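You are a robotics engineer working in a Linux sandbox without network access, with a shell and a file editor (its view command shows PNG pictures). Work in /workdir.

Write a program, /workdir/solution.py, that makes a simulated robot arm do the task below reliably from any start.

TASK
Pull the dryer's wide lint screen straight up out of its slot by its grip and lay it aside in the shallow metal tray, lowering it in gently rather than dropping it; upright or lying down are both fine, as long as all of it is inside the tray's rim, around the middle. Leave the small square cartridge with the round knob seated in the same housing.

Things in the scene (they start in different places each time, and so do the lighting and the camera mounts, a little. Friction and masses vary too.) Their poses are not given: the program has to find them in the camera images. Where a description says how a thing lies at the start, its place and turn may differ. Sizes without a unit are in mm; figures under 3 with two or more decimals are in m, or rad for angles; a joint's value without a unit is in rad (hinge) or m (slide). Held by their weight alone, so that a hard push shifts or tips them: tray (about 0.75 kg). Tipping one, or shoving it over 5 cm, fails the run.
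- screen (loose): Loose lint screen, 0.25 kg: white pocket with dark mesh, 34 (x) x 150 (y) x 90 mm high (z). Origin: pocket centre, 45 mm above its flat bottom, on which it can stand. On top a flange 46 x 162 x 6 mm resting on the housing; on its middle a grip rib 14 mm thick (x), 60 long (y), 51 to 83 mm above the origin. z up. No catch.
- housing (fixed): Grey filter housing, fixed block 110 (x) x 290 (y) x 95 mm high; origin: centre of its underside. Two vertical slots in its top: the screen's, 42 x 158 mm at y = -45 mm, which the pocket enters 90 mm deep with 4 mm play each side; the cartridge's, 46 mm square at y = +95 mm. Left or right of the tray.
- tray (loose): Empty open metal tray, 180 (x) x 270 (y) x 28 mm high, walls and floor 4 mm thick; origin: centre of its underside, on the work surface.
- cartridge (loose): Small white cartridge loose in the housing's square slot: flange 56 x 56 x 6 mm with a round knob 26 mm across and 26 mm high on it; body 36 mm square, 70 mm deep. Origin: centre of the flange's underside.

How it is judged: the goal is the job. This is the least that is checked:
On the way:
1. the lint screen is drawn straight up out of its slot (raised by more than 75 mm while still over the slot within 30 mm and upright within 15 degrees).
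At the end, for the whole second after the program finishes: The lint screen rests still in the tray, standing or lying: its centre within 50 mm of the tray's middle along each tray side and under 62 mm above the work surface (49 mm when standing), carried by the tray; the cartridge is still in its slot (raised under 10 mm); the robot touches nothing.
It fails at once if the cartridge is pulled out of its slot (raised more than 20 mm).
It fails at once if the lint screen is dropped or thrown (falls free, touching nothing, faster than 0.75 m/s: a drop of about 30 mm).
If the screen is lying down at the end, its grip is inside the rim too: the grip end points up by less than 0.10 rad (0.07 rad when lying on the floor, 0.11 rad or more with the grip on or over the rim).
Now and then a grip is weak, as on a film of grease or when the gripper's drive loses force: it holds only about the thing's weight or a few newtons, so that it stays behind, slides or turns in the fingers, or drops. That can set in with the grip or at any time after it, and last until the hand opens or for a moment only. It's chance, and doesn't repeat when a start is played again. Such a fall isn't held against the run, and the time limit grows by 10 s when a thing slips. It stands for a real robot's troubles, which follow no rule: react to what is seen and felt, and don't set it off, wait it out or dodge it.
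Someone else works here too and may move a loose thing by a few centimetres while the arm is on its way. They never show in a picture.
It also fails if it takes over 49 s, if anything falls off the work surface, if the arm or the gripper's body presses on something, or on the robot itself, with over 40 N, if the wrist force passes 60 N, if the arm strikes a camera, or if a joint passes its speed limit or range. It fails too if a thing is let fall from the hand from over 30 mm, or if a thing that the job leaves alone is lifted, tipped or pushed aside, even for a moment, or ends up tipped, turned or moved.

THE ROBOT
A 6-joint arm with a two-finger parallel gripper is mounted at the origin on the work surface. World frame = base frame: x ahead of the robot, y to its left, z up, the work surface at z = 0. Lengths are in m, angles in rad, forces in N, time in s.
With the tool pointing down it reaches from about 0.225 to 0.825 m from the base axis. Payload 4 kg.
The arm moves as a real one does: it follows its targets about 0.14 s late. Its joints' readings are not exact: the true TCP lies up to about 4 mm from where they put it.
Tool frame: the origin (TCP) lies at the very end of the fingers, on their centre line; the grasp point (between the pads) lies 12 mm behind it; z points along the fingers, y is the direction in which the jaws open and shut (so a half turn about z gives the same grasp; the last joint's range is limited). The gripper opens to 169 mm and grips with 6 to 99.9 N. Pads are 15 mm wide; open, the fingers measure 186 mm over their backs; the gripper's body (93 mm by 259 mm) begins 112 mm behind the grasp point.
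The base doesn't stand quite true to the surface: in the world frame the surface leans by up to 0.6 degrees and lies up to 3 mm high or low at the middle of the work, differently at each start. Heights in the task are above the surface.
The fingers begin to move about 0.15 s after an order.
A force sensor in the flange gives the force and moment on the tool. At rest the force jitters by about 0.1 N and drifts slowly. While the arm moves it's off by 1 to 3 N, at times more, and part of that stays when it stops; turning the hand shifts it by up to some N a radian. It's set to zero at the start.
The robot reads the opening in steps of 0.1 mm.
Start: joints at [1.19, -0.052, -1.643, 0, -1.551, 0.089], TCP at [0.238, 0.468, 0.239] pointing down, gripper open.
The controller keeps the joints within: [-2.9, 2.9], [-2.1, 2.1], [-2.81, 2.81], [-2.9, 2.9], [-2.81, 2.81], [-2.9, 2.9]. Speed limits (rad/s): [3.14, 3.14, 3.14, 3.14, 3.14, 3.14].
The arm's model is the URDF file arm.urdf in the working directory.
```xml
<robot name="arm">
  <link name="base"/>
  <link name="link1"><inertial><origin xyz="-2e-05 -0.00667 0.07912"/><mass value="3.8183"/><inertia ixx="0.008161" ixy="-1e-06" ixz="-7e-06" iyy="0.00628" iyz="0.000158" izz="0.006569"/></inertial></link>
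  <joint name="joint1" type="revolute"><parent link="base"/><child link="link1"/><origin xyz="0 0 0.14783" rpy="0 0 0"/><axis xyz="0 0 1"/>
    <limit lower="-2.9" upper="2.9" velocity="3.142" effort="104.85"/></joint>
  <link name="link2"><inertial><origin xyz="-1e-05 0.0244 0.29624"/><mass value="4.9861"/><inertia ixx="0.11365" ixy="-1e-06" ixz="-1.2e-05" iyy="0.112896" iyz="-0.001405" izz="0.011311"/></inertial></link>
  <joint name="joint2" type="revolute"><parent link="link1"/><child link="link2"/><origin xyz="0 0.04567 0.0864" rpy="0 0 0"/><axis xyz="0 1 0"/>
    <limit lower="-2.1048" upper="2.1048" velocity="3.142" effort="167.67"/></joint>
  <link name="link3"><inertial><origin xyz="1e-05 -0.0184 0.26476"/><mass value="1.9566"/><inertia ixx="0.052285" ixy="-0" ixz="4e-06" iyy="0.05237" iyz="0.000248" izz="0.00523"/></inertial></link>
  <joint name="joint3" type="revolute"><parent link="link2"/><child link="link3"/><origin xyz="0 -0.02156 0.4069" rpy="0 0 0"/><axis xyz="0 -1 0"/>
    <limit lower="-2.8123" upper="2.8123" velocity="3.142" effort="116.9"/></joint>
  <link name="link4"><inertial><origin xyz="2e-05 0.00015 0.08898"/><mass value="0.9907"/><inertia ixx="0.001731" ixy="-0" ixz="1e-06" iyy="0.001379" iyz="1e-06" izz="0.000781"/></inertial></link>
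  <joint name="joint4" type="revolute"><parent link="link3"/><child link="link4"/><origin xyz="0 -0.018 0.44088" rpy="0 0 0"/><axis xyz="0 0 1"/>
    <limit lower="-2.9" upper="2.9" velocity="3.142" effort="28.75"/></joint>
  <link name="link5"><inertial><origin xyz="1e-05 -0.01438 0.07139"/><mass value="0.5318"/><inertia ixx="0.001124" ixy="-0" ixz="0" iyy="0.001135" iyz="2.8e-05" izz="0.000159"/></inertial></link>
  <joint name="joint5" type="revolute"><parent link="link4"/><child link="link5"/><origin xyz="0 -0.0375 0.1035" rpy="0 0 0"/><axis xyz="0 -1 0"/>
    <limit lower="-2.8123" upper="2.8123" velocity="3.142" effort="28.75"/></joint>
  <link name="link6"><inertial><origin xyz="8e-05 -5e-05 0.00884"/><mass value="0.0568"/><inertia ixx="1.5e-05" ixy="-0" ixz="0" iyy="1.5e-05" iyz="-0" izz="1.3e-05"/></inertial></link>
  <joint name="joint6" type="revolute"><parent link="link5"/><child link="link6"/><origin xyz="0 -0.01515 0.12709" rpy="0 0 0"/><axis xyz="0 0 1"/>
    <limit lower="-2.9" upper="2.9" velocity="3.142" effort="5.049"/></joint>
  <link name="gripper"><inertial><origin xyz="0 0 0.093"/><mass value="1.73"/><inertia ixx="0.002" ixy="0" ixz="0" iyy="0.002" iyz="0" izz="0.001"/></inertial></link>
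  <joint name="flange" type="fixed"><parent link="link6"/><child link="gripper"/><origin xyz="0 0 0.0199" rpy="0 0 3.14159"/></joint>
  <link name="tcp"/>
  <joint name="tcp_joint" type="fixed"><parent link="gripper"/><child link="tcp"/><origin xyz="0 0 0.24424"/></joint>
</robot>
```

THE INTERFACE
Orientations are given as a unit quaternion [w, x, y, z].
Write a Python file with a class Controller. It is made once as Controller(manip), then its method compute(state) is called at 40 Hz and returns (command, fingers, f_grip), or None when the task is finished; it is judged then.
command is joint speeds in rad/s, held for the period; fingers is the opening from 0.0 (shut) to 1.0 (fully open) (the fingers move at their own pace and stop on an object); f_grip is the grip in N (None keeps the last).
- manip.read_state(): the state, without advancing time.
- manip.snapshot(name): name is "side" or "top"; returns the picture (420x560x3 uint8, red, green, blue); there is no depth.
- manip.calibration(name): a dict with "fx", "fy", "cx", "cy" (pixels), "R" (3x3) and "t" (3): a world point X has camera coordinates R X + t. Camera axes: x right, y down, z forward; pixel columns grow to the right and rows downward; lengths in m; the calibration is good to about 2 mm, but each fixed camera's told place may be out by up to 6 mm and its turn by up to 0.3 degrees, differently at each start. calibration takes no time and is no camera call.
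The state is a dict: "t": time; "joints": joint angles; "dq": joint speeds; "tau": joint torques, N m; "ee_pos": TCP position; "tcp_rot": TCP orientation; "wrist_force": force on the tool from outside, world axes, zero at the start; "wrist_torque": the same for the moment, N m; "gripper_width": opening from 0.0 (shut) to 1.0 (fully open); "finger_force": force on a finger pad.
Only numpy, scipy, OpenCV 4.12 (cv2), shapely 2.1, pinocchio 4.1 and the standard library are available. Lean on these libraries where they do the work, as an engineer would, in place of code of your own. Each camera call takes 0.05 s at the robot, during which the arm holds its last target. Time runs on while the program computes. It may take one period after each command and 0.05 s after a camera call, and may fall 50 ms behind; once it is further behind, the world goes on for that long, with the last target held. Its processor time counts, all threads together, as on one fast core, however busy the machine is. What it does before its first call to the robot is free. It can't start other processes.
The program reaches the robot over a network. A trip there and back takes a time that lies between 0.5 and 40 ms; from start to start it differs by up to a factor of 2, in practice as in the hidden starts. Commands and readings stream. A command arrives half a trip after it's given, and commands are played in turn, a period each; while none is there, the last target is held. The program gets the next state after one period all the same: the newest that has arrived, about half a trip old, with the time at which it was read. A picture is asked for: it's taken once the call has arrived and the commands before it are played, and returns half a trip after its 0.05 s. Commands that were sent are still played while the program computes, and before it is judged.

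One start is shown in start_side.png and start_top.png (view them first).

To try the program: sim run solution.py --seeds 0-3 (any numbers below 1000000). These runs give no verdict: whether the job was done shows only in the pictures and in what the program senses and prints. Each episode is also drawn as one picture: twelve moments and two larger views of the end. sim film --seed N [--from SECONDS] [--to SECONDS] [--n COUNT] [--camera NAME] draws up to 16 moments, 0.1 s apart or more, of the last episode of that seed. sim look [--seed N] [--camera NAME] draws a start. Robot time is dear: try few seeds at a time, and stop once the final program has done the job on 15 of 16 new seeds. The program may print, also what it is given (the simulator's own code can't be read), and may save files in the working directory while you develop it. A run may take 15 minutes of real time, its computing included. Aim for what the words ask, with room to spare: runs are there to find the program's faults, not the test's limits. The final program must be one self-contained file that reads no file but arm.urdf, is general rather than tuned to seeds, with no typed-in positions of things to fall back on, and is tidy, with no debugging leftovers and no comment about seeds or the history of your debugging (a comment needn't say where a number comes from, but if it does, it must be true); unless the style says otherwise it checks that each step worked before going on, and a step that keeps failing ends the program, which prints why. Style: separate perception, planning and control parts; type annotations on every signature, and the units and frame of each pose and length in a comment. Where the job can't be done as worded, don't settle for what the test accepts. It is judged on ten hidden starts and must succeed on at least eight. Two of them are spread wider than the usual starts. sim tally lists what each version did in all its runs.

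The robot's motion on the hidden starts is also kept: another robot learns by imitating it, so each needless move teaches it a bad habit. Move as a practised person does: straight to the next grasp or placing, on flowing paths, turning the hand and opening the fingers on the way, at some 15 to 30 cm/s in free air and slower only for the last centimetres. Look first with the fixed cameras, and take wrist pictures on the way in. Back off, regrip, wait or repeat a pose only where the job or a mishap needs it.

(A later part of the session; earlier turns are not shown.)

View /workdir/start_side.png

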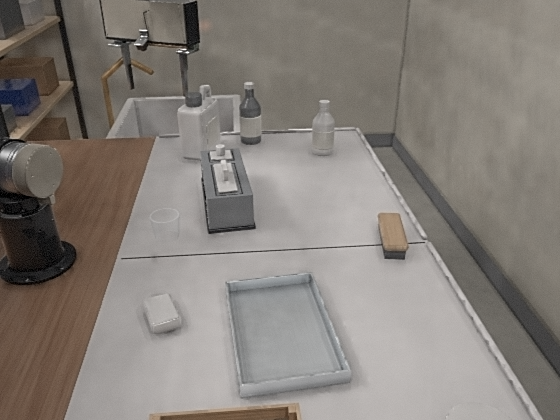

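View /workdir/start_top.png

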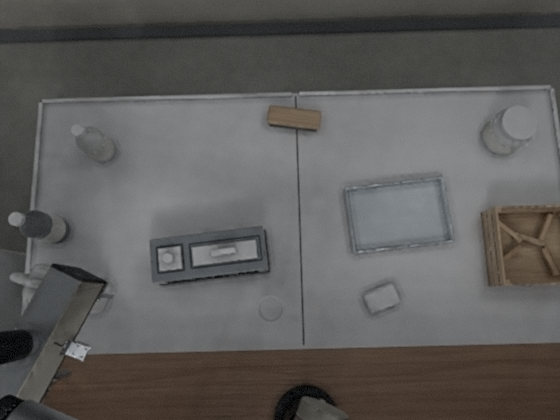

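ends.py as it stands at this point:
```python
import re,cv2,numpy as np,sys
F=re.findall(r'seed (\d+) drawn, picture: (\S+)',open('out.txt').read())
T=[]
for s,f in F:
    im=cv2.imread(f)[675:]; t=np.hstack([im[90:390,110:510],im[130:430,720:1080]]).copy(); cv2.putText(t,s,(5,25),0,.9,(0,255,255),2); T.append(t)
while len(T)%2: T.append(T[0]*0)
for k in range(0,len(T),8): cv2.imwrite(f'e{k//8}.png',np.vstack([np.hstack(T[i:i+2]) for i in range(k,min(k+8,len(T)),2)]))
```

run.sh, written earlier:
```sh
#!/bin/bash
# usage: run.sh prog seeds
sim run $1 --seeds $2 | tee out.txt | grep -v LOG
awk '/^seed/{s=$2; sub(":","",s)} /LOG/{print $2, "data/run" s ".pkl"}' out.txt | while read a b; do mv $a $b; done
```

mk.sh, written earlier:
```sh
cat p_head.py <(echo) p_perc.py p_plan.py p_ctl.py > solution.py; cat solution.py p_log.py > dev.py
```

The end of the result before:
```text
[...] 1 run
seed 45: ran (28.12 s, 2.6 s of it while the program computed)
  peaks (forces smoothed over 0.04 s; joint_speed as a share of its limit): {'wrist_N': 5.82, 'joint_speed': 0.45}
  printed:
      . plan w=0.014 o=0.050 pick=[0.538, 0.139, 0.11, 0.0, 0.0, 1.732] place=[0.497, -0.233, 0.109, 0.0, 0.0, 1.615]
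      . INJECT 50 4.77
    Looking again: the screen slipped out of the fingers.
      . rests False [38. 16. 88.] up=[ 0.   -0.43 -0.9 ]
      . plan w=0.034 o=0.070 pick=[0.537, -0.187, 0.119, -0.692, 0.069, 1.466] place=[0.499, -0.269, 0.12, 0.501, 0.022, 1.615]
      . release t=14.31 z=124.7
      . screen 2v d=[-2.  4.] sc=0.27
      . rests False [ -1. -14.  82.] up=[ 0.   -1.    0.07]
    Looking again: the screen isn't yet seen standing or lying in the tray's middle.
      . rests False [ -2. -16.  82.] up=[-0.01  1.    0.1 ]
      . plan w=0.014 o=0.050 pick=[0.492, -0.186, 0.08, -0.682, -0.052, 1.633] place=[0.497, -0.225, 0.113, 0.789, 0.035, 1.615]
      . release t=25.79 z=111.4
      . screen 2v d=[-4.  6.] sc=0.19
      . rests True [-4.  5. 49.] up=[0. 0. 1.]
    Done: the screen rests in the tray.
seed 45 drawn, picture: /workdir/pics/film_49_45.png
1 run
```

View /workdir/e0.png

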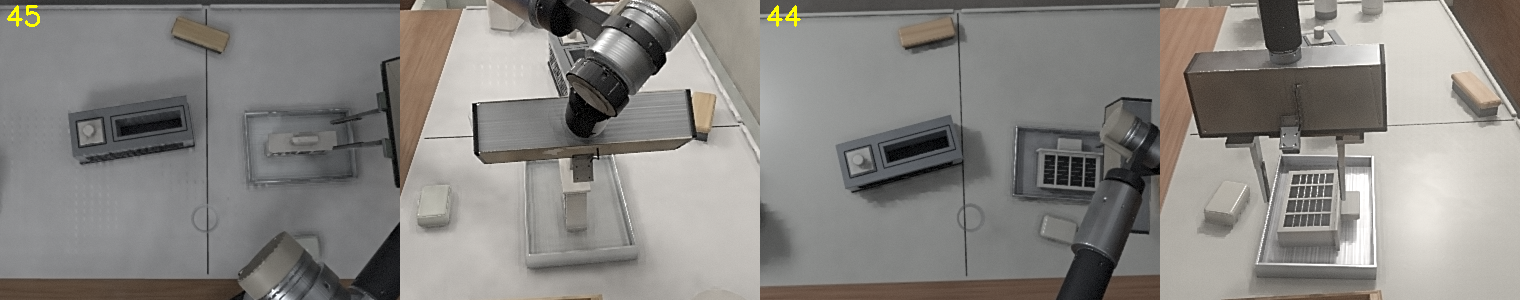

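```bash
cd /workdir; sed -n '1,30p;105,150p' solution.py; sed -n '/^# Control/,$p' solution.py; python - <<'E'
import ast,re
src=open('solution.py').read(); t=ast.parse(src)
for n in ast.walk(t):
    if isinstance(n,ast.FunctionDef):
        if n.returns is None or any(a.annotation is None and a.arg!='self' for a in n.args.args): print('unannotated',n.name)
names=[n.name for n in ast.walk(t) if isinstance(n,(ast.FunctionDef,ast.ClassDef))]+[(n.asname or n.name) for n in ast.walk(t) if isinstance(n,ast.alias)]+re.findall(r'\b[A-Z][A-Z_]{3,}\b',src)
print('used once:',{n for n in names if len(re.findall(r'\b'+n+r'\b',src))<2}, len(src.splitlines()))
E
```

```text
"""Pull the lint screen out of its housing and set it down in the tray.

Units are m, rad, s and N throughout. Poses are in the world (= robot base) frame unless a
comment names another one. The file has four parts: geometry, perception, planning, control.
"""
from __future__ import annotations

import copy
import itertools
from collections import deque
from dataclasses import dataclass, replace
from functools import lru_cache
from typing import Any, Callable, Generator, Sequence

import cv2
import numpy as np
import pinocchio as pin
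import shapely
from scipy import fft
from scipy.ndimage import map_coordinates
from scipy.spatial.distance import cdist
from scipy.spatial.transform import Rotation

cv2.setNumThreads(1)

Array = np.ndarray
UP = np.array([0.0, 0.0, 1.0])

# ======================================================================================
# Geometry
        ray = self.pose.to_body(eye) - start
        ray = ray / np.linalg.norm(ray, axis=1, keepdims=True) + 1e-12
        crossings = (self.shape.solids[:, :, None] - start) / ray
        enter, leave = crossings.min(axis=1).max(axis=2), crossings.max(axis=1).min(axis=2)
        return (leave > np.maximum(enter, 0.0) + 5e-4).any(axis=0)

    def distance(self, points: Array) -> float:
        """Least distance in m to the points (n, 3; m, world), negative if one is inside."""
        local = self.pose.to_body(points)[:, None]
        outside = np.maximum(self.shape.solids[:, 0] - local, local - self.shape.solids[:, 1])
        return float(outside.max(axis=2).min())


# Sizes in m, each in its own body's frame.
HOUSING_TOP = 0.095
SLOT_Y = -0.045
SCREEN_SEAT = np.array([0.0, SLOT_Y, 0.050])  # the seated screen's origin, housing frame
SCREEN_BOTTOM, RIB_TOP, RIB_THICKNESS = -0.045, 0.083, 0.014
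TRAY_WIDTH, TRAY_LENGTH, TRAY_RIM, TRAY_WALL = 0.180, 0.270, 0.028, 0.004

SCREEN_BOXES = [box(0.034, 0.150, SCREEN_BOTTOM, 0.045),  # pocket
                box(0.046, 0.162, 0.045, 0.051),  # flange
                box(RIB_THICKNESS, 0.060, 0.051, RIB_TOP)]  # grip rib
MESH_PANES = [box(0.0, 0.030, -0.037, 0.037, x, y) for x in (-0.017, 0.017) for y in (-0.051, -0.017, 0.017, 0.051)]
HOUSING_BOXES = [box(0.110, 0.290, 0.0, HOUSING_TOP),  # block
                 box(0.056, 0.056, HOUSING_TOP, 0.101, y=0.095),  # cartridge flange
                 box(0.024, 0.024, 0.101, 0.127, y=0.095)]  # cartridge knob, taken as square
TRAY_HOLLOW = box(TRAY_WIDTH - 2 * TRAY_WALL, TRAY_LENGTH - 2 * TRAY_WALL, TRAY_WALL, TRAY_RIM)

SCREEN = Shape(SCREEN_BOXES, outlines=SCREEN_BOXES + MESH_PANES)
HOUSING = Shape(HOUSING_BOXES)
LOADED_HOUSING = Shape(HOUSING_BOXES + [part + SCREEN_SEAT for part in SCREEN_BOXES[1:]])
TRAY = Shape(
    [box(TRAY_WIDTH, TRAY_LENGTH, 0.0, TRAY_WALL)]
    + [box(TRAY_WALL, TRAY_LENGTH, 0.0, TRAY_RIM, x=s * (TRAY_WIDTH - TRAY_WALL) / 2) for s in (-1, 1)]
    + [box(TRAY_WIDTH, TRAY_WALL, 0.0, TRAY_RIM, y=s * (TRAY_LENGTH - TRAY_WALL) / 2) for s in (-1, 1)],
    outlines=[box(TRAY_WIDTH, TRAY_LENGTH, 0.0, TRAY_RIM), TRAY_HOLLOW], spacing=0.018)


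# ======================================================================================
# Perception
# ======================================================================================

CAMERAS = ("top", "side")
REACH = (0.225, 0.825)  # m from the base axis, tool pointing down
CELL = 0.005  # m per pixel of a plan view
# Control
# ======================================================================================

MAX_ATTEMPTS = 5
MAX_JOINT_SPEED = 2.2  # rad/s
CLOSING_GRIP = 12.0  # N, until the hand is centred on what it holds
TOUCH_FORCE, BUMP_FORCE, SNAG_FORCE = 4.5, 9.0, 25.0  # N: touching down, an open hand's bump, a carried screen's snag
CENTRING_DEADBAND, CENTRING_GAIN = 2.0, 0.003  # N; m/s per N
WIDTH_TOLERANCE = 0.006  # m
TRAY_MOVED = 0.012  # m by which the tray has to be out for the placing to be corrected

Steps = Generator[Array, None, Any]  # yields the target hand for each period


class Mishap(Exception):
    """A step went wrong and the fingers may be opened; the job can be tried again."""


class Failure(Exception):
    """The job can't be finished."""


class Controller:
    """Runs the job, one target hand per period."""

    def __init__(self, manip: Any) -> None:
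        self.arm = Kinematics()
        self.eyes = Perception(manip)
        self.steps = self._job()
        self.state: dict[str, Any] = {}
        self.forces: deque[Array] = deque(maxlen=32)  # the latest wrist forces; N, world
        self.unloaded = np.zeros(3)  # the wrist force just before the grip; N, world
        self.joints = np.zeros(6)  # target, rad
        self.hand = np.zeros(6)  # target
        self.stride = np.zeros(6)  # the target hand's latest change per period
        self.opening = FULL_OPENING  # target, m
        self.grip = CLOSING_GRIP  # N
        self.housing: Pose  # world, once surveyed
        self.tray: Pose  # world, as last seen

    def compute(self, state: dict[str, Any]) -> tuple[Array, float, float] | None:
        """Joint speeds (rad/s), finger opening (0 to 1) and grip (N) for the next period; None when over."""
        if not self.state:
            self.joints = np.array(state["joints"])
            self.hand = as_hand(self.arm.forward(self.joints), self.joints[0] - self.joints[5])
        self.state = state
        self.forces.append(np.array(state["wrist_force"]))
        try:
            hand = next(self.steps)
        except StopIteration:
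            print("Done: the screen rests in the tray.")
            return None
        except Failure as failure:
            print(f"Giving up: {failure}.")
            return None
        speeds = (self.arm.inverse(hand_pose(hand), self.joints) - self.joints) / PERIOD
        speeds /= max(1.0, np.abs(speeds).max() / MAX_JOINT_SPEED)
        self.joints = self.joints + speeds * PERIOD
        self.stride, self.hand = hand - self.hand, hand
        return speeds, min(self.opening / FULL_OPENING, 1.0), self.grip

    # ---- The job ----

    def _job(self) -> Steps:
        yield from self._survey()
        seat = Pose(self.housing.to_world(SCREEN_SEAT), self.housing.rot)
        screen = seat
        missed: list[Grasp] = []
        for _ in range(MAX_ATTEMPTS):
            grasps = GRASPS[:1] if screen is seat else [grasp for grasp in GRASPS if grasp not in missed]
            transfer = plan_transfer(self.arm, self.joints, self.hand, screen, self.housing, self.tray, grasps)
            if transfer is None:
                raise Failure("the gripper can't get at the screen where it is")
            try:
                missed.append(transfer.grasp)
                yield from self._approach(transfer)
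                transfer = yield from self._close(transfer)
                missed.clear()
                yield from self._carry(transfer)
                yield from self._lower(transfer)
                yield from self._release(transfer.grasp)
                if self._is_placed(transfer):
                    return
                trouble = "the screen isn't yet seen standing or lying in the tray's middle"
            except Mishap as mishap:
                trouble = str(mishap)
                yield from self._let_go(transfer)
            print(f"Looking again: {trouble}.")
            if screen is seat and self.eyes.screen_is_seated(self.eyes.look(), self.housing, self._arm_bodies()):
                continue
            screen = yield from self._find_screen()
            if rests_in_tray(screen, self.tray):
                return
        raise Failure(f"{MAX_ATTEMPTS} attempts failed, the last because {trouble}")

    def _survey(self) -> Steps:
        """Find the housing and the tray."""
        for _ in range(3):
            housing, tray = self.eyes.survey(self._arm_bodies())
            if housing.score >= MIN_HOUSING_SCORE and tray.score >= MIN_TRAY_SCORE:
                self.housing, self.tray = housing.pose, tray.pose
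                return
            yield self.hand
        raise Failure(f"the {'housing' if housing.score < MIN_HOUSING_SCORE else 'tray'} isn't to be seen")

    def _approach(self, transfer: Transfer) -> Steps:
        """Bring the open fingers around the screen."""
        self.opening, self.grip = transfer.grasp.opening, CLOSING_GRIP
        for hand in trajectory(self.hand, approach_path(self.hand, transfer.pick)):
            if np.linalg.norm(self._force_change()) > BUMP_FORCE:
                yield self._actual_hand()
                raise Mishap("the hand bumped into something")
            yield hand

    def _close(self, transfer: Transfer) -> Steps:
        """Close lightly, giving way so as not to jam the screen, then grip; returns the transfer, up to date."""
        grasp = transfer.grasp
        self.opening = 0.0
        yield self.hand
        self.unloaded = np.median(self.forces, axis=0)
        transfer = self._follow_tray(transfer, self.eyes.look())  # while the fingers get going
        settled = 0
        for _ in range(round(1.5 / PERIOD)):
            give = self._give_way()
            gripping = self._holds(grasp) and self.state["finger_force"] > 0.5
            settled = settled + 1 if gripping and np.linalg.norm(give) < 0.5 * TOUCH_SPEED * PERIOD else 0
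            if settled == 3:
                break
            yield shifted(self.hand, give)
        if not self._holds(grasp):
            raise Mishap(f"the fingers closed to {1000 * self._width():.0f} mm, not {1000 * grasp.width:.0f} mm")
        self.grip = grasp.force
        return transfer

    def _carry(self, transfer: Transfer) -> Steps:
        """Draw the screen straight up, giving way to the slot's walls, and bring it over the tray."""
        start, give = self.hand, np.zeros(3)
        for hand in trajectory(start, carry_path(start, transfer), end_speed=NEAR_SPEED):
            self._check_hold(transfer.grasp)
            if np.linalg.norm(self.forces[-1] - self.unloaded) > SNAG_FORCE:
                yield self._actual_hand()
                yield from trajectory(self.hand, [Waypoint(at_height(start, self.hand[2]), SLOT_SPEED)])
                yield from self._touch_down(transfer.grasp, start)
                raise Mishap("the screen snagged and was put back")
            rising = np.linalg.norm(hand[:2] - start[:2]) < 0.001
            give = give + self._give_way() if rising else 0.9 * give
            yield shifted(hand, give)

    def _lower(self, transfer: Transfer) -> Steps:
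        """Check that the tray is still there and lower the screen until the tray's floor carries it."""
        place = self._follow_tray(transfer, self.eyes.look(["side"])).place
        for _ in range(3):
            moment = np.array(self.state["wrist_torque"])
            yield from self._touch_down(transfer.grasp, place)
            # A standing screen is far from the rim: it touches early only if it has slid in the fingers.
            if not transfer.grasp.lays_flat or self.hand[2] < place[2] + 0.014:
                return
            rim_side = -np.sign((self.state["wrist_torque"] - moment) @ self.tray.rot[:, 1])
            place = shifted(place, -0.012 * rim_side * self.tray.rot[:, 0])
            yield from trajectory(self.hand, [Waypoint(at_height(self.hand, place[2] + HOVER), SLOT_SPEED)])
        raise Failure("the screen keeps landing on the tray's rim")

    def _touch_down(self, grasp: Grasp, goal: Array) -> Steps:
        """Lower the held screen towards the goal hand until something carries it."""
        last_touch = np.inf  # m, world, height of the TCP
        while True:
            speed = np.clip(-self.stride[2] / PERIOD, 0.0, NEAR_SPEED)
            for hand in trajectory(self.hand, lowering_path(self.hand, goal), start_speed=speed):
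                yield hand
                self._check_hold(grasp)
                if self._force_change()[2] > TOUCH_FORCE:
                    break
            else:
                raise Failure("nothing was felt under the screen")
            hanging = np.median(self.forces, axis=0)[2]
            yield at_height(self.hand, self.state["ee_pos"][2])
            if self.hand[2] < goal[2] + 0.008 or self.hand[2] > last_touch - 0.002:
                return
            last_touch = self.hand[2]
            yield from self._hold(0.2)  # an early touch counts only if it lasts or comes again
            if self.forces[-1][2] > hanging + TOUCH_FORCE / 2:
                return

    def _release(self, grasp: Grasp) -> Steps:
        """Open the fingers and draw them clear of the screen."""
        yield from self._open(grasp.width + 0.014 if grasp.lays_flat else grasp.opening)
        yield from trajectory(self.hand, [Waypoint(backed_off(self.hand, 0.07), FREE_SPEED)])

    def _let_go(self, transfer: Transfer) -> Steps:
        """After a mishap: come to rest with the fingers open and clear of the screen."""
        self.opening = transfer.grasp.opening
        stride = self.stride if self._width() < transfer.grasp.width - WIDTH_TOLERANCE else np.zeros(6)
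        for share in np.linspace(1.0, 0.0, 8)[1:]:
            yield self.hand + share * stride
        yield from self._open(self.opening)
        if min(np.linalg.norm(self.hand[:3] - end[:3]) for end in (transfer.pick, transfer.place)) < 0.035:
            yield from trajectory(self.hand, [Waypoint(backed_off(self.hand, 0.04), SLOT_SPEED)])

    def _open(self, opening: float) -> Steps:
        """Open the fingers to an opening in m, returning when they are nearly there."""
        self.opening = opening
        nearly = opening - max(0.003, 0.5 * (opening - self._width()))
        for _ in range(round(1.5 / PERIOD)):
            if self._width() > nearly:
                return
            yield self.hand
        raise Failure("the fingers don't open")

    def _hold(self, duration: float) -> Steps:
        """Keep the target for a duration in s."""
        yield from itertools.repeat(self.hand, round(duration / PERIOD))

    # ---- Looking ----

    def _follow_tray(self, transfer: Transfer, views: list[View]) -> Transfer:
        """The transfer, corrected if the tray has moved; a move is always measured with both cameras."""
        tool, held = hand_pose(self._actual_hand()), transfer.grasp.tool
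        screen = tool.carrying(Pose(held.to_body(np.zeros(3)), held.rot.T))
        others = [*self._arm_bodies(), Body(HOUSING, self.housing), Body(SCREEN, screen)]
        seen = self.eyes.follow_tray(views, self.tray, others)
        found = seen.score >= MIN_TRAY_LIKENESS
        if found and np.linalg.norm(seen.pose.pos - self.tray.pos) < TRAY_MOVED:
            return transfer
        if len(views) == 1:
            return self._follow_tray(transfer, views + self.eyes.look(["top"]))
        if not found:
            print("The tray is hard to make out: going by where it was last seen.")
            return transfer
        old, self.tray = self.tray, seen.pose
        return transfer.following(old, self.tray)

    def _is_placed(self, transfer: Transfer) -> bool:
        """Whether the screen is seen where it was put down, with the tray still around it."""
        views = self.eyes.look()
        others = [*self._arm_bodies(), Body(HOUSING, self.housing)]
        expected = Body(SCREEN, self.tray.carrying(transfer.rest))
        tray = self.eyes.follow_tray(views, self.tray, [*others, expected])
        others.append(Body(TRAY, tray.pose))
        screen = fit_level(views, expected, others, 0.021, 0.06)
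        if transfer.grasp.lays_flat:
            screen = fit_freely(views, Body(SCREEN, screen.pose), others, 0.004)
        seen = tray.score >= MIN_TRAY_LIKENESS and screen.score >= MIN_SCREEN_SCORE
        return seen and rests_in_tray(screen.pose, tray.pose)

    def _find_screen(self) -> Steps:
        """Move out of the cameras' way and return the screen's pose (world); the tray's is renewed too."""
        spot = self.hand[:3]
        yield from trajectory(self.hand, aside_path(self.arm, self.joints, self.hand, spot, self.eyes.first_views))
        for _ in range(3):
            yield from self._hold(0.15)
            views, arm = self.eyes.look(), self._arm_bodies()
            tray = self.eyes.follow_tray(views, self.tray, [*arm, Body(HOUSING, self.housing)])
            screen = self.eyes.find_screen(views, spot, self.housing, tray.pose, arm)
            if tray.score >= MIN_TRAY_LIKENESS and screen.score >= MIN_SCREEN_SCORE:
                self.tray = tray.pose
                return screen.pose
        raise Failure(f"the {'tray' if tray.score < MIN_TRAY_LIKENESS else 'screen'} isn't to be seen any more")

    # ---- Feeling ----

    def _arm_bodies(self) -> list[Body]:
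        """The arm as it stands, for telling what it hides."""
        return self.arm.bodies(np.array(self.state["joints"]), round(self._width(), 3))

    def _actual_hand(self) -> Array:
        """The target hand, taken back to where the lagging arm is."""
        return np.concatenate([self.state["ee_pos"], self.hand[3:]])

    def _width(self) -> float:
        """The measured opening, m."""
        return self.state["gripper_width"] * FULL_OPENING

    def _force_change(self) -> Array:
        """The wrist force less its recent level; N, world."""
        return self.forces[-1] - np.median(self.forces, axis=0)

    def _give_way(self) -> Array:
        """One period's step (m, world) that eases a push along the jaws."""
        jaw = hand_pose(self.hand).rot[:, 1]
        push = (self.forces[-1] - self.unloaded) @ jaw
        excess = push - np.clip(push, -CENTRING_DEADBAND, CENTRING_DEADBAND)
        return jaw * np.clip(CENTRING_GAIN * excess, -TOUCH_SPEED, TOUCH_SPEED) * PERIOD

    def _holds(self, grasp: Grasp) -> bool:
        """Whether the fingers stand as far apart as the grasp should keep them."""
        return abs(self._width() - grasp.width) < WIDTH_TOLERANCE

    def _check_hold(self, grasp: Grasp) -> None:
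        """Raise a mishap if the fingers have closed on where the screen was."""
        if self._width() < grasp.width - WIDTH_TOLERANCE:
            raise Mishap("the screen slipped out of the fingers")
used once: {'LOCAL_WORLD_ALIGNED', 'Controller', 'BORDER_REPLICATE', 'FILLED', 'compute', 'annotations'} 1059
```

```bash
cd /workdir; python - <<'E'
def sub(s,a,b):
    assert a in s,a
    return s.replace(a,b)
s=open('p_ctl.py').read()
s=sub(s,"            self._check_hold(transfer.grasp)\n","            if self._has_lost(transfer.grasp):\n                raise Mishap(\"the screen slipped out of the fingers\")\n")
s=sub(s,"                self._check_hold(grasp)\n","                if self._has_lost(grasp):\n                    yield at_height(self.hand, self.state[\"ee_pos\"][2])  # so as not to come down on it\n                    raise Mishap(\"the screen slipped out of the fingers while being lowered\")\n")
s=sub(s,"if self._width() < transfer.grasp.width - WIDTH_TOLERANCE else","if self._has_lost(transfer.grasp) else")
s=s[:s.index("    def _check_hold")]+'''    def _has_lost(self, grasp: Grasp) -> bool:
        """Whether the fingers have closed on where the screen was."""
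        return self._width() < grasp.width - WIDTH_TOLERANCE
'''
open('p_ctl.py','w').write(s)
s=open('p_head.py').read()
s=sub(s,"Least distance in m to the points (n, 3; m, world), negative","Least gap in m, along the body's axes, to the points (n, 3; m, world); negative")
open('p_head.py','w').write(s)
E
bash mk.sh; grep -c _check_hold solution.py; ./run.sh solution.py 100-107 | grep -v drawn; python ends.py
```

View /workdir/e0.png

```text
0
seed 100: ran (9.82 s, 0.17 s of it while the program computed)
  peaks (forces smoothed over 0.04 s; joint_speed as a share of its limit): {'wrist_N': 10.07, 'joint_speed': 0.27}
  printed:
    Done: the screen rests in the tray.
seed 101: ran (11.87 s, 0.17 s of it while the program computed)
  peaks (forces smoothed over 0.04 s; joint_speed as a share of its limit): {'wrist_N': 8.74, 'joint_speed': 0.26}
  printed:
    Done: the screen rests in the tray.
seed 102: ran (10.36 s, 0.15 s of it while the program computed)
  peaks (forces smoothed over 0.04 s; joint_speed as a share of its limit): {'wrist_N': 8.07, 'joint_speed': 0.27}; upsets: ['tray was moved 26 mm at 6.0 s']
  printed:
    Done: the screen rests in the tray.
seed 103: ran (12.22 s, 0.17 s of it while the program computed)
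  peaks (forces smoothed over 0.04 s; joint_speed as a share of its limit): {'wrist_N': 10.22, 'joint_speed': 0.27}; upsets: ['tray was moved 18 mm at 1.1 s']
  printed:
    Done: the screen rests in the tray.
seed 104: ran (10.16 s, 0.14 s of it while the program computed)
  peaks (forces smoothed over 0.04 s; joint_speed as a share of its limit): {'wrist_N': 10.1, 'joint_speed': 0.24}
  printed:
    Done: the screen rests in the tray.
seed 105: ran (10.37 s, 0.11 s of it while the program computed)
  peaks (forces smoothed over 0.04 s; joint_speed as a share of its limit): {'wrist_N': 4.54, 'joint_speed': 0.25}; upsets: ['tray was moved 29 mm at 6.4 s']
  printed:
    Done: the screen rests in the tray.
seed 106: ran (11.1 s, 0.14 s of it while the program computed)
  peaks (forces smoothed over 0.04 s; joint_speed as a share of its limit): {'wrist_N': 9.17, 'joint_speed': 0.27}
  printed:
    Done: the screen rests in the tray.
seed 107: ran (10.23 s, 0.15 s of it while the program computed)
  peaks (forces smoothed over 0.04 s; joint_speed as a share of its limit): {'wrist_N': 9.59, 'joint_speed': 0.29}
  printed:
    Done: the screen rests in the tray.
8 run
```

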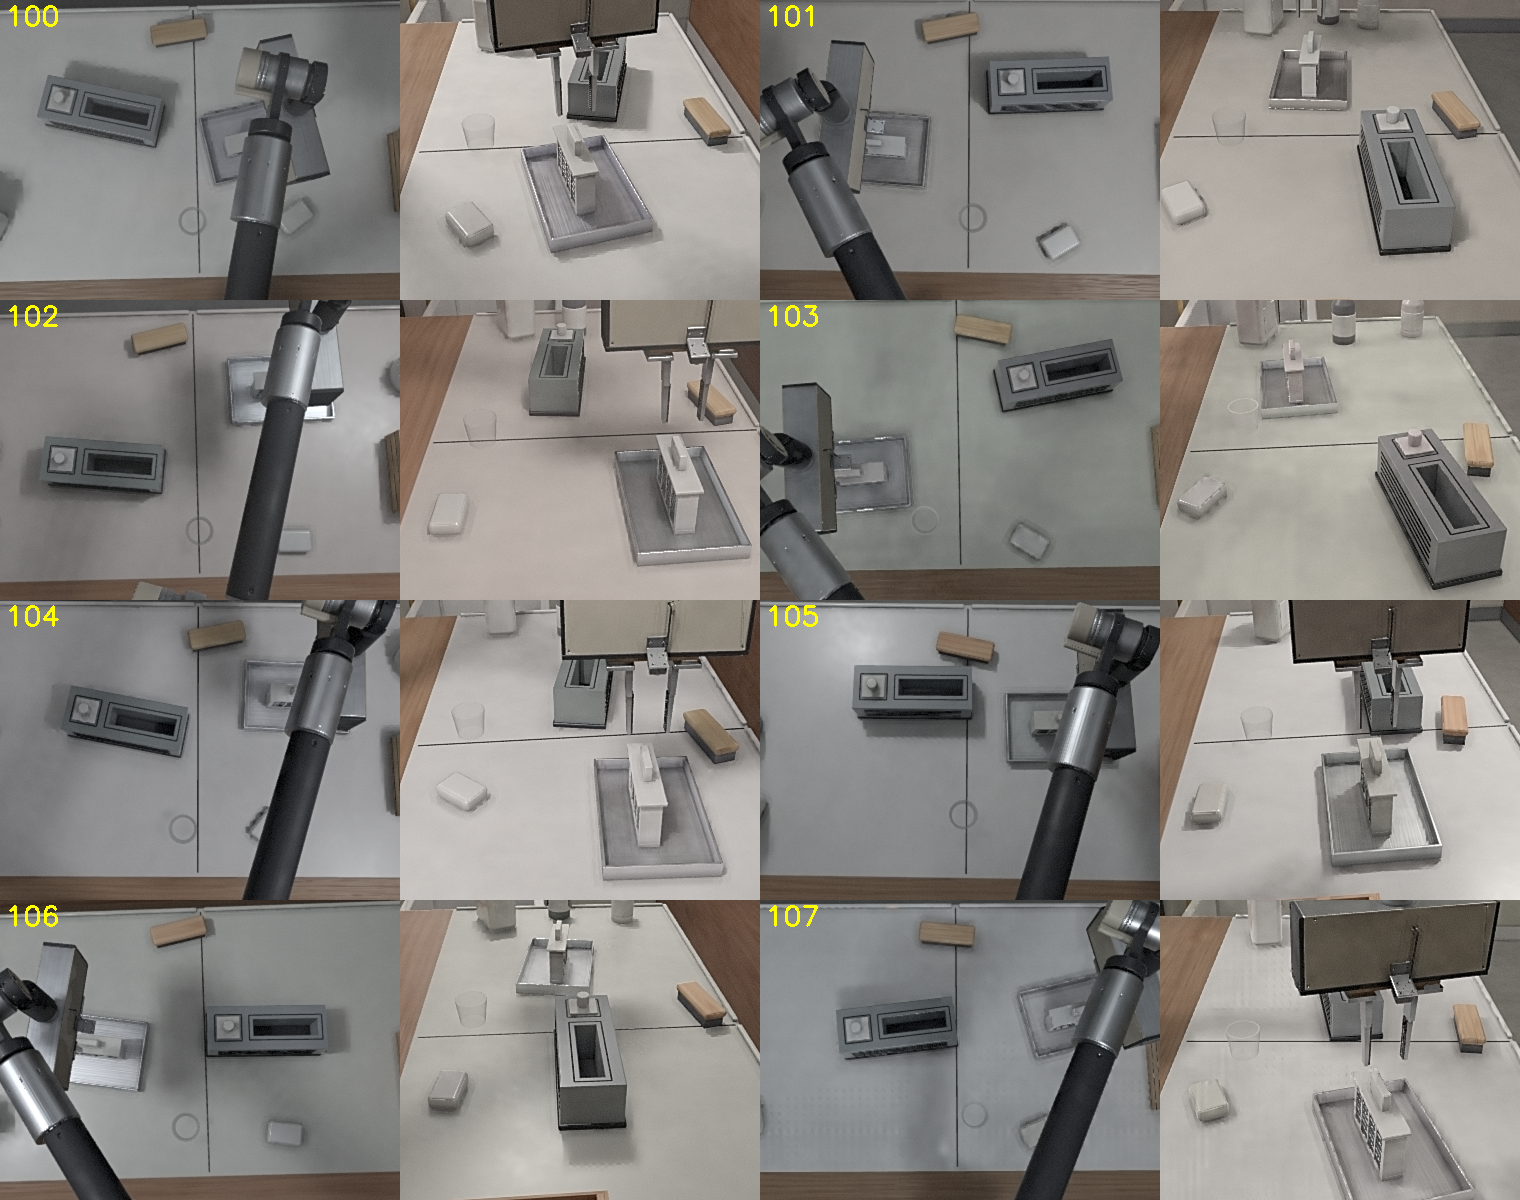

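```bash
cd /workdir; ./run.sh solution.py 108-115 | grep -v drawn; python ends.py; sim tally
```

View /workdir/e0.png

```text
seed 108: ran (10.04 s, 0.15 s of it while the program computed)
  peaks (forces smoothed over 0.04 s; joint_speed as a share of its limit): {'wrist_N': 6.16, 'joint_speed': 0.28}; upsets: ['tray was moved 27 mm at 5.7 s']
  printed:
    Done: the screen rests in the tray.
seed 109: ran (11.87 s, 0.13 s of it while the program computed)
  peaks (forces smoothed over 0.04 s; joint_speed as a share of its limit): {'wrist_N': 11.01, 'joint_speed': 0.25}
  printed:
    Done: the screen rests in the tray.
seed 110: ran (11.37 s, 0.12 s of it while the program computed)
  peaks (forces smoothed over 0.04 s; joint_speed as a share of its limit): {'wrist_N': 10.98, 'joint_speed': 0.26}
  printed:
    Done: the screen rests in the tray.
seed 111: ran (9.86 s, 0.17 s of it while the program computed)
  peaks (forces smoothed over 0.04 s; joint_speed as a share of its limit): {'wrist_N': 7.32, 'joint_speed': 0.27}
  printed:
    Done: the screen rests in the tray.
seed 112: ran (9.61 s, 0.14 s of it while the program computed)
  peaks (forces smoothed over 0.04 s; joint_speed as a share of its limit): {'wrist_N': 6.58, 'joint_speed': 0.24}
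  printed:
    Done: the screen rests in the tray.
seed 113: ran (12.39 s, 0.17 s of it while the program computed)
  peaks (forces smoothed over 0.04 s; joint_speed as a share of its limit): {'wrist_N': 6.23, 'joint_speed': 0.26}
  printed:
    Looking again: the screen slipped out of the fingers.
    Done: the screen rests in the tray.
seed 114: ran (12.16 s, 0.15 s of it while the program computed)
  peaks (forces smoothed over 0.04 s; joint_speed as a share of its limit): {'wrist_N': 9.34, 'joint_speed': 0.3}
  printed:
    Done: the screen rests in the tray.
seed 115: ran (11.04 s, 0.17 s of it while the program computed)
  peaks (forces smoothed over 0.04 s; joint_speed as a share of its limit): {'wrist_N': 10.57, 'joint_speed': 0.28}
  printed:
    Done: the screen rests in the tray.
8 run
version 1, grab.py: 12 runs, on seeds 0-11; peak wrist force 0 N, highest fall 0 mm, largest shift of a thing to be left alone 0 mm
version 2, dev.py: 2 runs, on seeds 9-10; peak wrist force 7 N, highest fall 0 mm, largest shift of a thing to be left alone 0 mm
version 3, drop.py: 10 runs, on seeds 20-29; peak wrist force 39 N, highest fall 125 mm, largest shift of a thing to be left alone 0 mm
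version 4, dev.py: 5 runs, on seeds 9,21-22,27-28; peak wrist force 12 N, highest fall 0 mm, largest shift of a thing to be left alone 0 mm
version 5, inj.py: 8 runs, on seeds 30-37; peak wrist force 11 N, highest fall 123 mm, largest shift of a thing to be left alone 0 mm
version 6, slid.py: 2 runs, on seeds 40-41; peak wrist force 16 N, highest fall 0 mm, largest shift of a thing to be left alone 0 mm
version 7, inj.py: 6 runs, on seeds 42-47; peak wrist force 46 N, highest fall 100 mm, largest shift of a thing to be left alone 0 mm
version 8, i44.py: 1 runs, on seeds 44; peak wrist force 0 N, highest fall 0 mm, largest shift of a thing to be left alone 0 mm
version 9, i45.py: 1 runs, on seeds 45; peak wrist force 0 N, highest fall 0 mm, largest shift of a thing to be left alone 0 mm
version 10, i44.py: 1 runs, on seeds 44; peak wrist force 7 N, highest fall 35 mm, largest shift of a thing to be left alone 0 mm
version 11, i45.py: 1 runs, on seeds 45; peak wrist force 6 N, highest fall 34 mm, largest shift of a thing to be left alone 0 mm
version 12, solution.py as it stands: 16 runs, on seeds 100-115; peak wrist force 11 N, highest fall 0 mm, largest shift of a thing to be left alone 0 mm
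```

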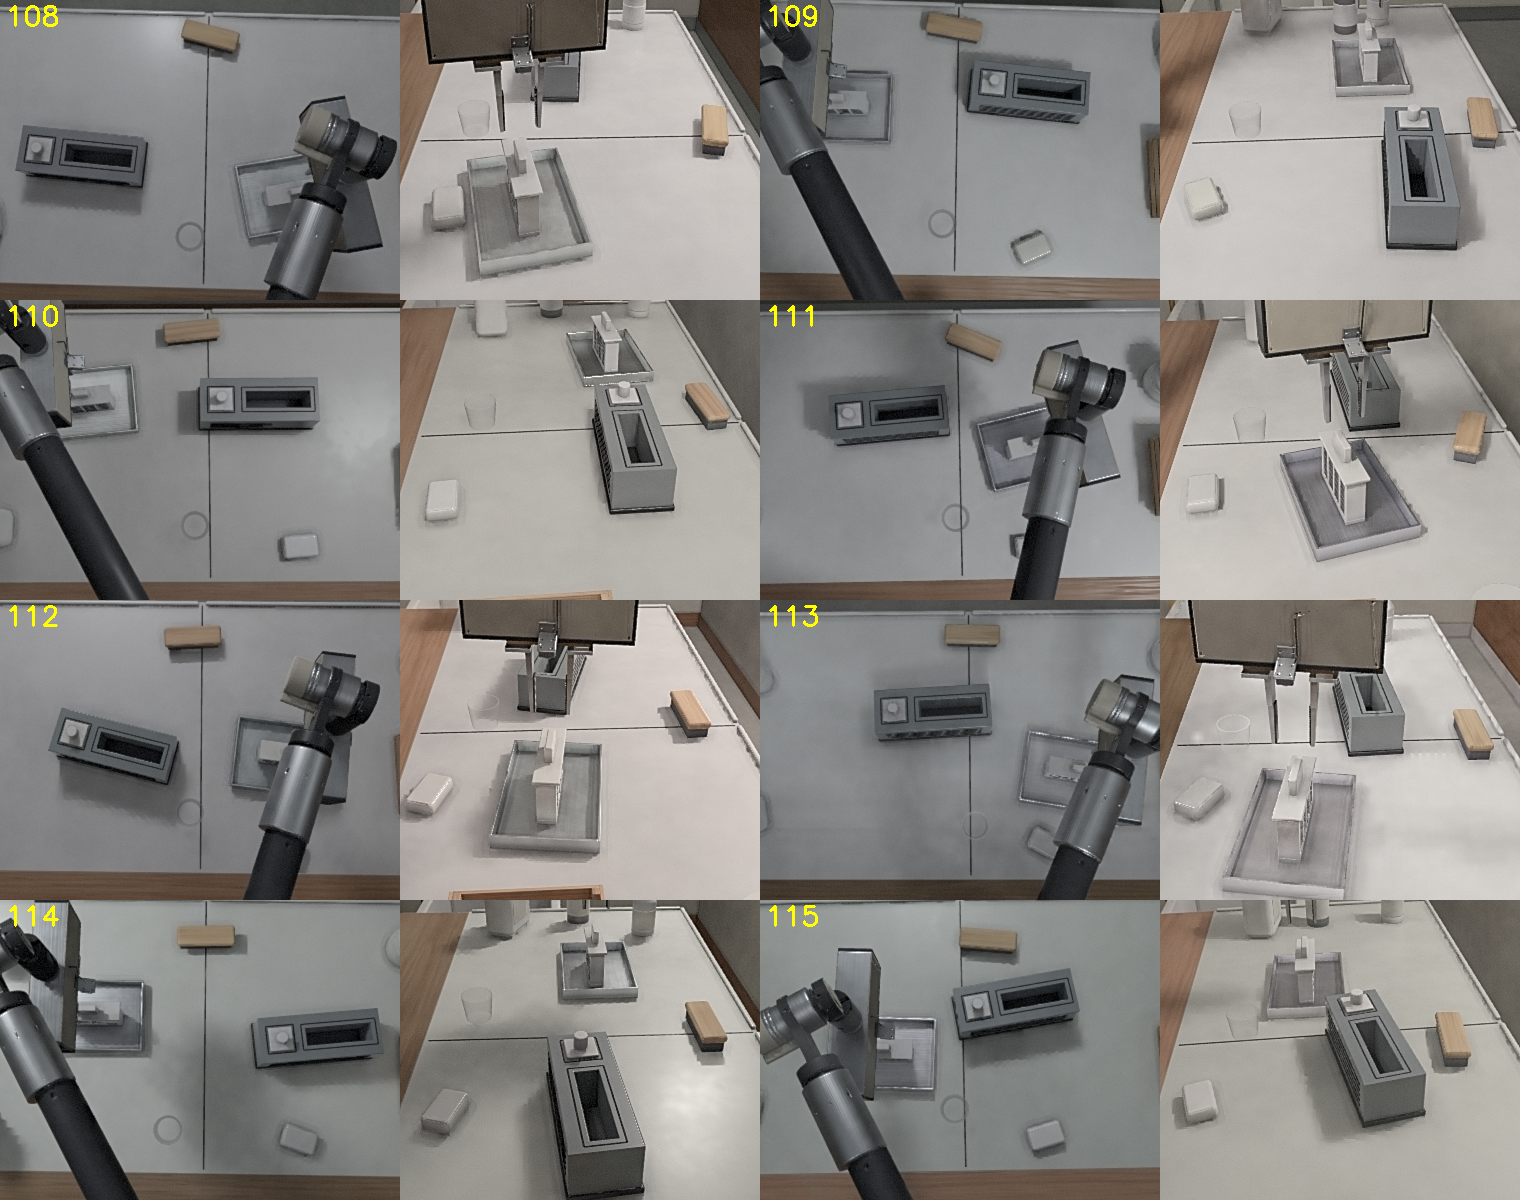

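```bash
cd /workdir; mkdir -p scratch; for f in *; do case $f in solution.py|arm.urdf|start_*.png|pics|scratch) ;; *) mv "$f" scratch/;; esac; done; python -B -c "import solution; solution.Controller(None)"; ls; sim tally | tail -1
```

```text
arm.urdf
pics
scratch
solution.py
start_side.png
start_top.png
version 12, solution.py as it stands: 16 runs, on seeds 100-115; peak wrist force 11 N, highest fall 0 mm, largest shift of a thing to be left alone 0 mm
```

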